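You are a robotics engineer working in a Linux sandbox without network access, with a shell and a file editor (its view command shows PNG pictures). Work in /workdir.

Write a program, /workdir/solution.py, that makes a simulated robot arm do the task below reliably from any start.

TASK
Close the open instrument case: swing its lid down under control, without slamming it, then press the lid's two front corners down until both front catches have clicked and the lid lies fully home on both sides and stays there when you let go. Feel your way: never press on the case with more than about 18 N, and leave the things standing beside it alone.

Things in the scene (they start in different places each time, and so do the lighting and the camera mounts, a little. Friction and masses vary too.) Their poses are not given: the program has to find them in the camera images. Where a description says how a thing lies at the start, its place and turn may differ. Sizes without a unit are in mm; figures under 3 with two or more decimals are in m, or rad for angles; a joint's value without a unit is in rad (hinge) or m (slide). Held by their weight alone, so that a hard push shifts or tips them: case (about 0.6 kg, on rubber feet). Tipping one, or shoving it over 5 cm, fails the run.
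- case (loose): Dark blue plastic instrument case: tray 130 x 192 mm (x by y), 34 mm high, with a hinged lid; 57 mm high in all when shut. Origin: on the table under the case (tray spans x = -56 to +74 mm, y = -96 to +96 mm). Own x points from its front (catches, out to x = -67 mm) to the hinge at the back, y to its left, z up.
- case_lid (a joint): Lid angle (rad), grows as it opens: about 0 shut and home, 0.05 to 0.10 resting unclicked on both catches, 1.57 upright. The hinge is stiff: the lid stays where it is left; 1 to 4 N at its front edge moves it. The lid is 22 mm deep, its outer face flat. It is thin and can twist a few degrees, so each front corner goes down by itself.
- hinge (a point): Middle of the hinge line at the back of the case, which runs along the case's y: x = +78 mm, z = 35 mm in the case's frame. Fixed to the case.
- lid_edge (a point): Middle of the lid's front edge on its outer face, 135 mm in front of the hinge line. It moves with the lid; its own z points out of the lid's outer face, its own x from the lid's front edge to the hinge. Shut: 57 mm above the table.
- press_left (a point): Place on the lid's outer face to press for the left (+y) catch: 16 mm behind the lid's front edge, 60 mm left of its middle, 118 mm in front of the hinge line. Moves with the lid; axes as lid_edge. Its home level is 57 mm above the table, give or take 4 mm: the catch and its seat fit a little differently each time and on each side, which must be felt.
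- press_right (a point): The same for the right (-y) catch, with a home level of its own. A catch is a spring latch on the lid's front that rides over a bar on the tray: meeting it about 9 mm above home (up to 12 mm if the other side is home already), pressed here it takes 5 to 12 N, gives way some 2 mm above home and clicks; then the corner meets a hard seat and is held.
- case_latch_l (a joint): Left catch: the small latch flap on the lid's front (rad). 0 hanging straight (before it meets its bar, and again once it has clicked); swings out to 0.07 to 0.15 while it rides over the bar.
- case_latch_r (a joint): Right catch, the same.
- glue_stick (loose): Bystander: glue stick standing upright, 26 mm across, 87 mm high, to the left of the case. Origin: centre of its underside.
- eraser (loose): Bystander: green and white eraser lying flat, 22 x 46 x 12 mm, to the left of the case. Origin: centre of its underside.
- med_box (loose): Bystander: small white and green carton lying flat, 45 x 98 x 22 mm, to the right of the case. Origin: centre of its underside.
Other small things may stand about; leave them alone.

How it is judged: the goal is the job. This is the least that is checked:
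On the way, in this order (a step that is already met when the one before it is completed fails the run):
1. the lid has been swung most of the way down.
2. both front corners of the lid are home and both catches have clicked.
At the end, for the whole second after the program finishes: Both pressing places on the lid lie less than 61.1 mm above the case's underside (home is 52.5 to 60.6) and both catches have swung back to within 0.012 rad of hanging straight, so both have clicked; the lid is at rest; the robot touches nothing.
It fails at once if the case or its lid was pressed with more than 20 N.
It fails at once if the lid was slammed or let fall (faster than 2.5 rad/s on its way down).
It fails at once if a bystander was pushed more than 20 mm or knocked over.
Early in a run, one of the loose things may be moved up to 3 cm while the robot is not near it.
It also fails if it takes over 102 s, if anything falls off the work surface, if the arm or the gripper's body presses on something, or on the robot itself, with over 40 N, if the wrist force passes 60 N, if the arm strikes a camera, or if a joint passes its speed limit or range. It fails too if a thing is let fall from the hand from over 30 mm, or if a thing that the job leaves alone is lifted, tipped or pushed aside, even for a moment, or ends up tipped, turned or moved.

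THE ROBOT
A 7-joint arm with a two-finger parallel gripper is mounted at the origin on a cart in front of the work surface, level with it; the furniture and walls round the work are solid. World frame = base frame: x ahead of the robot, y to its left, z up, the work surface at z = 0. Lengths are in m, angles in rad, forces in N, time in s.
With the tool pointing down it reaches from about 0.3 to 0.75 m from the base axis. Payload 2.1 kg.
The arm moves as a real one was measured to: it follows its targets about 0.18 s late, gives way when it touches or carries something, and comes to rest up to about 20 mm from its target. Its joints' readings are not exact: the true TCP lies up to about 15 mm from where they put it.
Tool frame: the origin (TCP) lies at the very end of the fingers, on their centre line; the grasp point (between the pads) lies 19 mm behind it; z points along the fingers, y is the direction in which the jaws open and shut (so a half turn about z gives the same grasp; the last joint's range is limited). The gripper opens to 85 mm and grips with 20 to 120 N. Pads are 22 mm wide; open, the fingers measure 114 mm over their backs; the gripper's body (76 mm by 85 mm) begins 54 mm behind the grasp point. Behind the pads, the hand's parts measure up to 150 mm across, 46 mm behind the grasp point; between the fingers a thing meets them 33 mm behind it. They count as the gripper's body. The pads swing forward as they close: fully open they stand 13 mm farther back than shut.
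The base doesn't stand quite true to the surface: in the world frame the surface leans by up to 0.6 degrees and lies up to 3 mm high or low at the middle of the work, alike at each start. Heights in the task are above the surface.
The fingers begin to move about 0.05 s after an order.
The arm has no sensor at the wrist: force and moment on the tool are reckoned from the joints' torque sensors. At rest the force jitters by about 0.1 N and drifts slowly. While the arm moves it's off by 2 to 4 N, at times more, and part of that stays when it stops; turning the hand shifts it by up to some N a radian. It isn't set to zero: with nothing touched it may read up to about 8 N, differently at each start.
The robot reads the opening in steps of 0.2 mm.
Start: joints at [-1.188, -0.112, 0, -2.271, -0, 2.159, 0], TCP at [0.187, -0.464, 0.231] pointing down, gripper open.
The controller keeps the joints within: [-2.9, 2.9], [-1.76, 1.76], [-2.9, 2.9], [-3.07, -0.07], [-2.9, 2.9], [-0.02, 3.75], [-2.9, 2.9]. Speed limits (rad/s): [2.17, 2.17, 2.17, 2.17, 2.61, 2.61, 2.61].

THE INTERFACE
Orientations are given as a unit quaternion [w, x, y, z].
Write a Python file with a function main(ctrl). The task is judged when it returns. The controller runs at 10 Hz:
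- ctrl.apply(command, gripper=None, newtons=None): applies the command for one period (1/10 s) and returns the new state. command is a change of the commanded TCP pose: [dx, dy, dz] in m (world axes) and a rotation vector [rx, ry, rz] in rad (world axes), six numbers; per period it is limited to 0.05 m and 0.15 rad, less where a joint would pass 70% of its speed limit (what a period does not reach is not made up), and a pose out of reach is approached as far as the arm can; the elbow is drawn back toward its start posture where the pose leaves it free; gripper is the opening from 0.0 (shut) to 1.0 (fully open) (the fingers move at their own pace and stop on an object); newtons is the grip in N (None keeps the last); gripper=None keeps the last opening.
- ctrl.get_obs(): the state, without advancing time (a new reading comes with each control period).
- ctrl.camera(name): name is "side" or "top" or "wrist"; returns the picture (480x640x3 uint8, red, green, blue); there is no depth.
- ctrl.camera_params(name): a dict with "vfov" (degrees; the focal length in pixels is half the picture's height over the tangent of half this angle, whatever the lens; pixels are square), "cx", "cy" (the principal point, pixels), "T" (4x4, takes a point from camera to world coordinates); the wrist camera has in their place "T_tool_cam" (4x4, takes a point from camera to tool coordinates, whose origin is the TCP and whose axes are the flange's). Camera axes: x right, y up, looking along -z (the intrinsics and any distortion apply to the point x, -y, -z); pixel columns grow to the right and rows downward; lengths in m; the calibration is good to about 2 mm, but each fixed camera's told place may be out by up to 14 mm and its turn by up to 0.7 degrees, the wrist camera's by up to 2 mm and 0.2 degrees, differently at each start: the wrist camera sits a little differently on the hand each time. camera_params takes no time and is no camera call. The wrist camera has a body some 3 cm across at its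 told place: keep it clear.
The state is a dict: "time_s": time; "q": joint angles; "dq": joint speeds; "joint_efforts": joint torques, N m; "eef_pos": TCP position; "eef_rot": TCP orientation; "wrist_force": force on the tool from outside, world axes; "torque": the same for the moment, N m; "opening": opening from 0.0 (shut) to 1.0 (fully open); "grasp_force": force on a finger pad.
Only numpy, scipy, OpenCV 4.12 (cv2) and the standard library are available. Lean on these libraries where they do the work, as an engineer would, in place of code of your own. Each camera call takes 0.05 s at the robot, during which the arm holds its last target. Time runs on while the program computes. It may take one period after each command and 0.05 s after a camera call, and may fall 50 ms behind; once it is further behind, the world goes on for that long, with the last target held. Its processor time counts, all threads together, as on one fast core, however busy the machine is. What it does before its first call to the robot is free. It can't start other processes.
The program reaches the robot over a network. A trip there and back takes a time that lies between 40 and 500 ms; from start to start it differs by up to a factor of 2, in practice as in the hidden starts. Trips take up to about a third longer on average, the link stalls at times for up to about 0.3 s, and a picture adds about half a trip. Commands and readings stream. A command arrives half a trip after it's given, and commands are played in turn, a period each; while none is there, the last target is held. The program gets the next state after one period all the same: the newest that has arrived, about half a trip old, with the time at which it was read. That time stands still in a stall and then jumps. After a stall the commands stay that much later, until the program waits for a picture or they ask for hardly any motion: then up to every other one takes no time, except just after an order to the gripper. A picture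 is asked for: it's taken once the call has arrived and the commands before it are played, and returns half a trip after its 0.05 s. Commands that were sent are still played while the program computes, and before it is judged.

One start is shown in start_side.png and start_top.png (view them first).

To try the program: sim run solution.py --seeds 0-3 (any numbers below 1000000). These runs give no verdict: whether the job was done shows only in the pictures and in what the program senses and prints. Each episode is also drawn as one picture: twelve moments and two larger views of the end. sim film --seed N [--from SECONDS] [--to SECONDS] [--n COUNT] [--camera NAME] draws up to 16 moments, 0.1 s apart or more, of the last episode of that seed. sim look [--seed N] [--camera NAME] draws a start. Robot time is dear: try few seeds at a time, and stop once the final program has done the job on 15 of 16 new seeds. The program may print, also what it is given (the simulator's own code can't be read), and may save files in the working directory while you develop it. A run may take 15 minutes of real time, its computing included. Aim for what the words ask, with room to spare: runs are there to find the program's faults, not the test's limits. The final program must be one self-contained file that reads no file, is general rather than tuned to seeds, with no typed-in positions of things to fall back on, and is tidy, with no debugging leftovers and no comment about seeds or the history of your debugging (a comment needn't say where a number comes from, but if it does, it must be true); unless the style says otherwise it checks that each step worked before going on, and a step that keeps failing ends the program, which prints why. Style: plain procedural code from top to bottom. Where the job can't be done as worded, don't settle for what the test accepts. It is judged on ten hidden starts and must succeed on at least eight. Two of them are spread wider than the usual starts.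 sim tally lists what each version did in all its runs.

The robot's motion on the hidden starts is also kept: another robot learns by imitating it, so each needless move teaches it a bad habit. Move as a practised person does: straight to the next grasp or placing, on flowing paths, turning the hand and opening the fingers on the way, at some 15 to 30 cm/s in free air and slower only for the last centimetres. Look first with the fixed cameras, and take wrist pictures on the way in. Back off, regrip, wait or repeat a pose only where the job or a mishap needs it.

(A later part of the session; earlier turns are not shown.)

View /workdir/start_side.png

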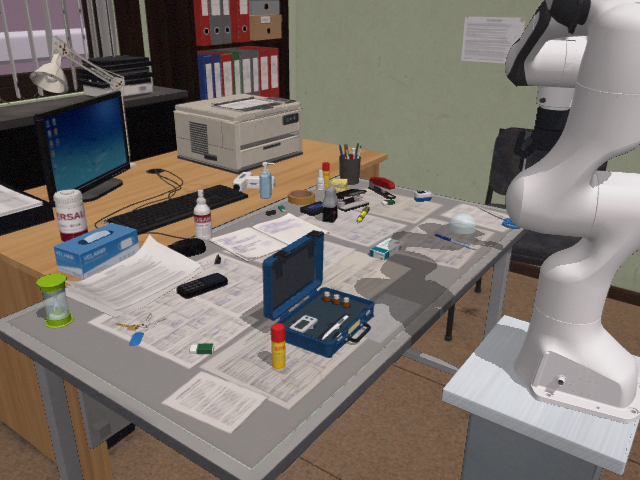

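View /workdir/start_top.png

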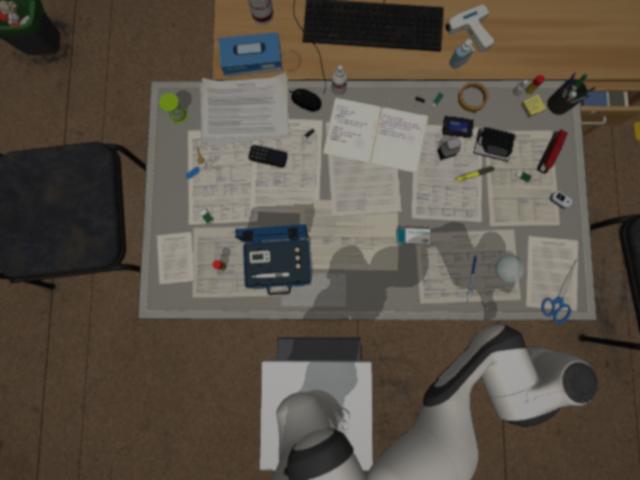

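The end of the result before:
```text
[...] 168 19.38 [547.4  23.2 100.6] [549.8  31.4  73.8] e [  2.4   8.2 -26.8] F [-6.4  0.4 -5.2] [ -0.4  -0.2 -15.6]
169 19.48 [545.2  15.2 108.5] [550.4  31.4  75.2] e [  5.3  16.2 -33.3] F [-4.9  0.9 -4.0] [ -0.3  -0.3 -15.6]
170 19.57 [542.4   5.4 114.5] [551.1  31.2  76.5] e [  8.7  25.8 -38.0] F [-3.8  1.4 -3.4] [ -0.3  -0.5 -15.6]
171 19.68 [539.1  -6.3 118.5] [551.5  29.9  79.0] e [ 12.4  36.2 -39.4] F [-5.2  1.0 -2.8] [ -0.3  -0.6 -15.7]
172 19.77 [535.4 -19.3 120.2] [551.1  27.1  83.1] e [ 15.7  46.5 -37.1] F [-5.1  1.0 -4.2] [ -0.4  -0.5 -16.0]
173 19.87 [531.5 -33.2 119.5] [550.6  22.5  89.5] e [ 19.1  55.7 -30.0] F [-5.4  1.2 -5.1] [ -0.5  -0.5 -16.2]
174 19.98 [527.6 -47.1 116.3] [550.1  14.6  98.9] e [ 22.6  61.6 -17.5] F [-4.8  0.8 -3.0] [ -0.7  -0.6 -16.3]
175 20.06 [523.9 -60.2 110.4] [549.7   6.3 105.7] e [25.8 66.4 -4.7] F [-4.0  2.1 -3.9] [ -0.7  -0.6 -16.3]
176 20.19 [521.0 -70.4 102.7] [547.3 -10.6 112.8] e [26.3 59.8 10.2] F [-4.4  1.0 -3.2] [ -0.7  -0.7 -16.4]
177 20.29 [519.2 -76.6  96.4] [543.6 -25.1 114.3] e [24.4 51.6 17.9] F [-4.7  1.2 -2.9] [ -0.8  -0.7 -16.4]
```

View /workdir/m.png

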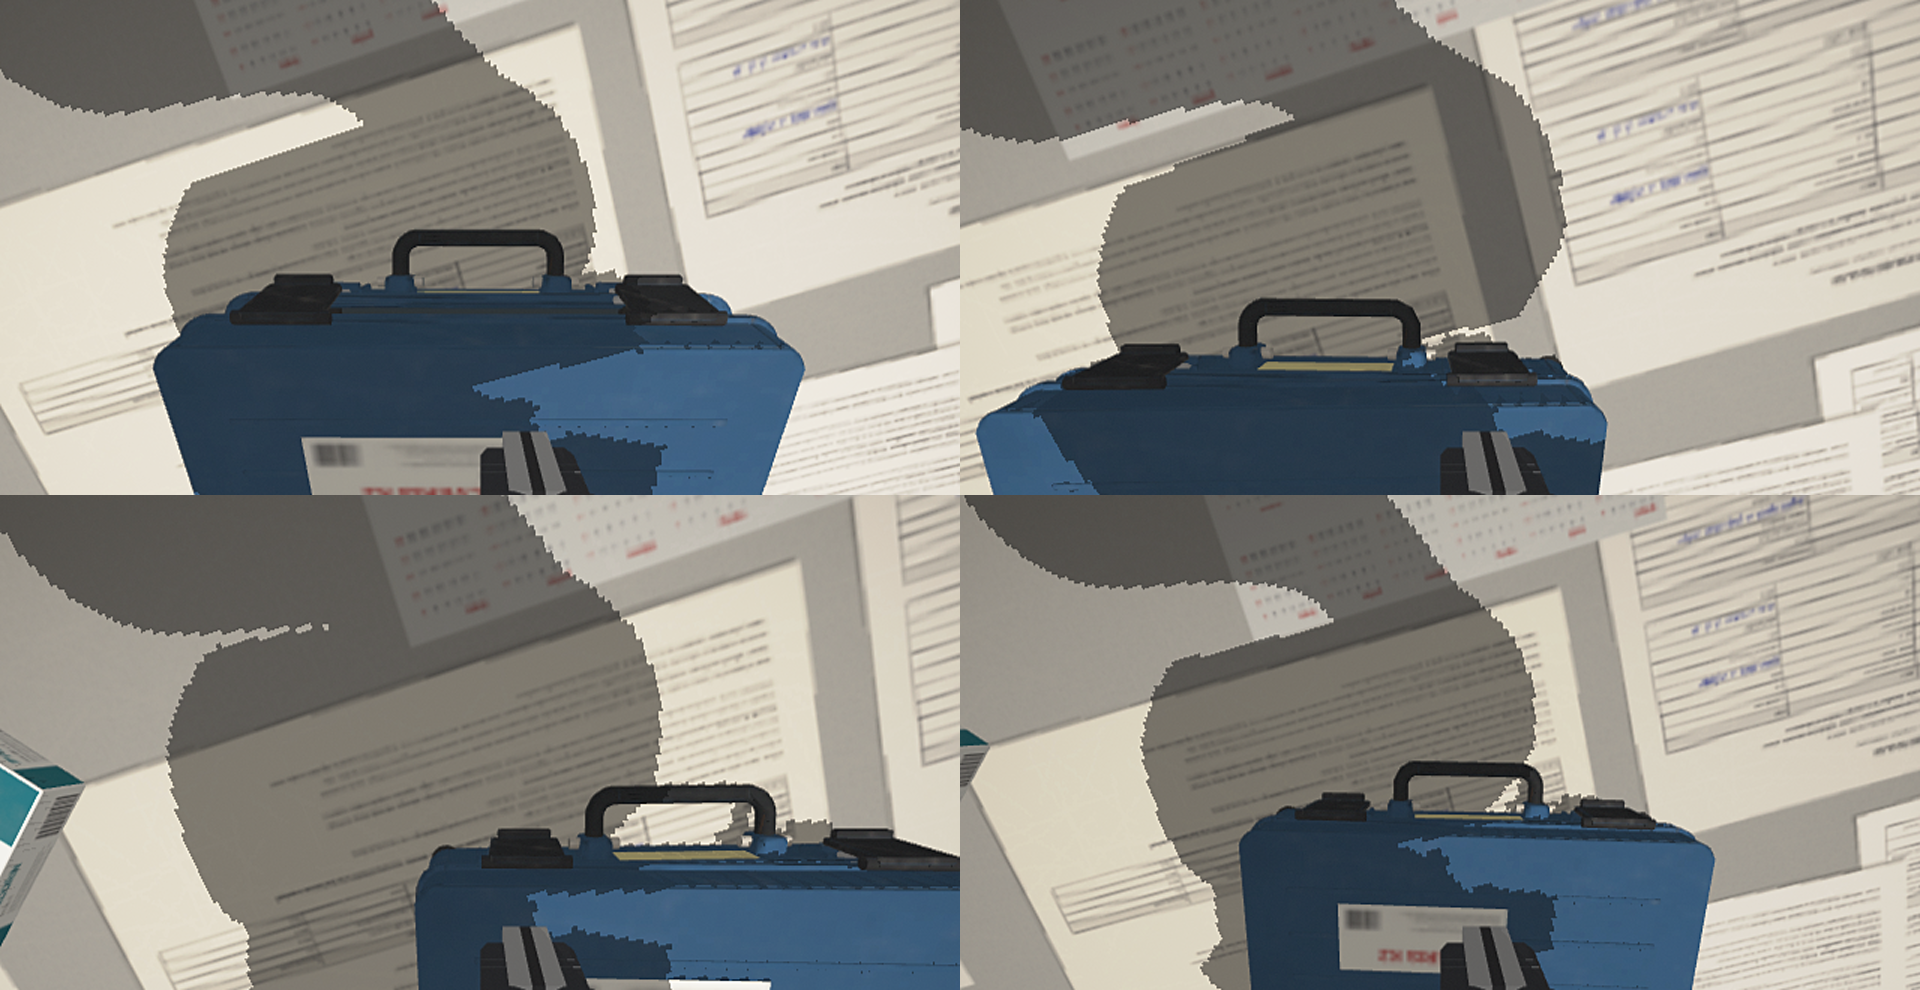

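```bash
cd /workdir; cat > t3.py <<'E'
import pickle,time,vis as V,numpy as np,cv2
np.set_printoptions(precision=4,suppress=True,linewidth=200)
P=pickle.load(open(f"data/b_0.pkl","rb"))["pics"]
L=[]
for k,lid,sp in((2,1.47,.1),(3,.17,.1),(6,0,.001)):
    p=P[k]; v=V.wrist_view(p[1],p[2],p[3])
    c=np.array([0.567,-0.0337,0.01,-0.2753,lid,-0.0047,0])
    c,q=V.fit_case([v],V.recentre(v,c),[.03,.03,.02,.08,sp,.012,.012],.01,(24,14,8,4,3)); print(k,c,q,p[3]["eef_pos"])
    uv=V.project(v,V.case_corners(c));n=len(V.TRAY)
    x0,y0=int(uv[:,0].min())-10,int(uv[:,1].min())-25;z=4
    im=cv2.warpAffine((255*(p[1][...,::-1]/255.)**.6).astype(np.uint8),np.array([[z,0,-z*x0],[0,z,-z*y0]],float),(1860,880 if k==2 else 560),flags=cv2.INTER_CUBIC)
    for u in(uv[:n],uv[n:]): cv2.polylines(im,[cv2.convexHull(((u-[x0,y0])*z).round().astype(np.int32))],True,(0,255,255),1)
    m=V.fit_case.marks[0]
    for e,t in zip(m[3],m[4]): cv2.circle(im,tuple(((e-[x0,y0])*z).round().astype(int).tolist()),2,(0,0,255) if t>.5 else (255,0,255),-1)
    L.append(im)
cv2.imwrite("m.png",np.vstack(L))
E
python3 t3.py
```

View /workdir/m.png

```text
2 [ 0.5723 -0.0205  0.0159 -0.2783  1.4672 -0.0073  0.0003] 0.8055397117079766 [ 0.6432 -0.0319  0.2447]
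3 [ 0.5671 -0.0339  0.0128 -0.2801  0.1805 -0.0045 -0.    ] 0.5888386322572655 [ 0.5588 -0.0166  0.0869]
6 [ 0.5743 -0.0337  0.0107 -0.2679 -0.     -0.0057 -0.0031] 0.7340022838201467 [ 0.5365 -0.0257  0.1137]
```

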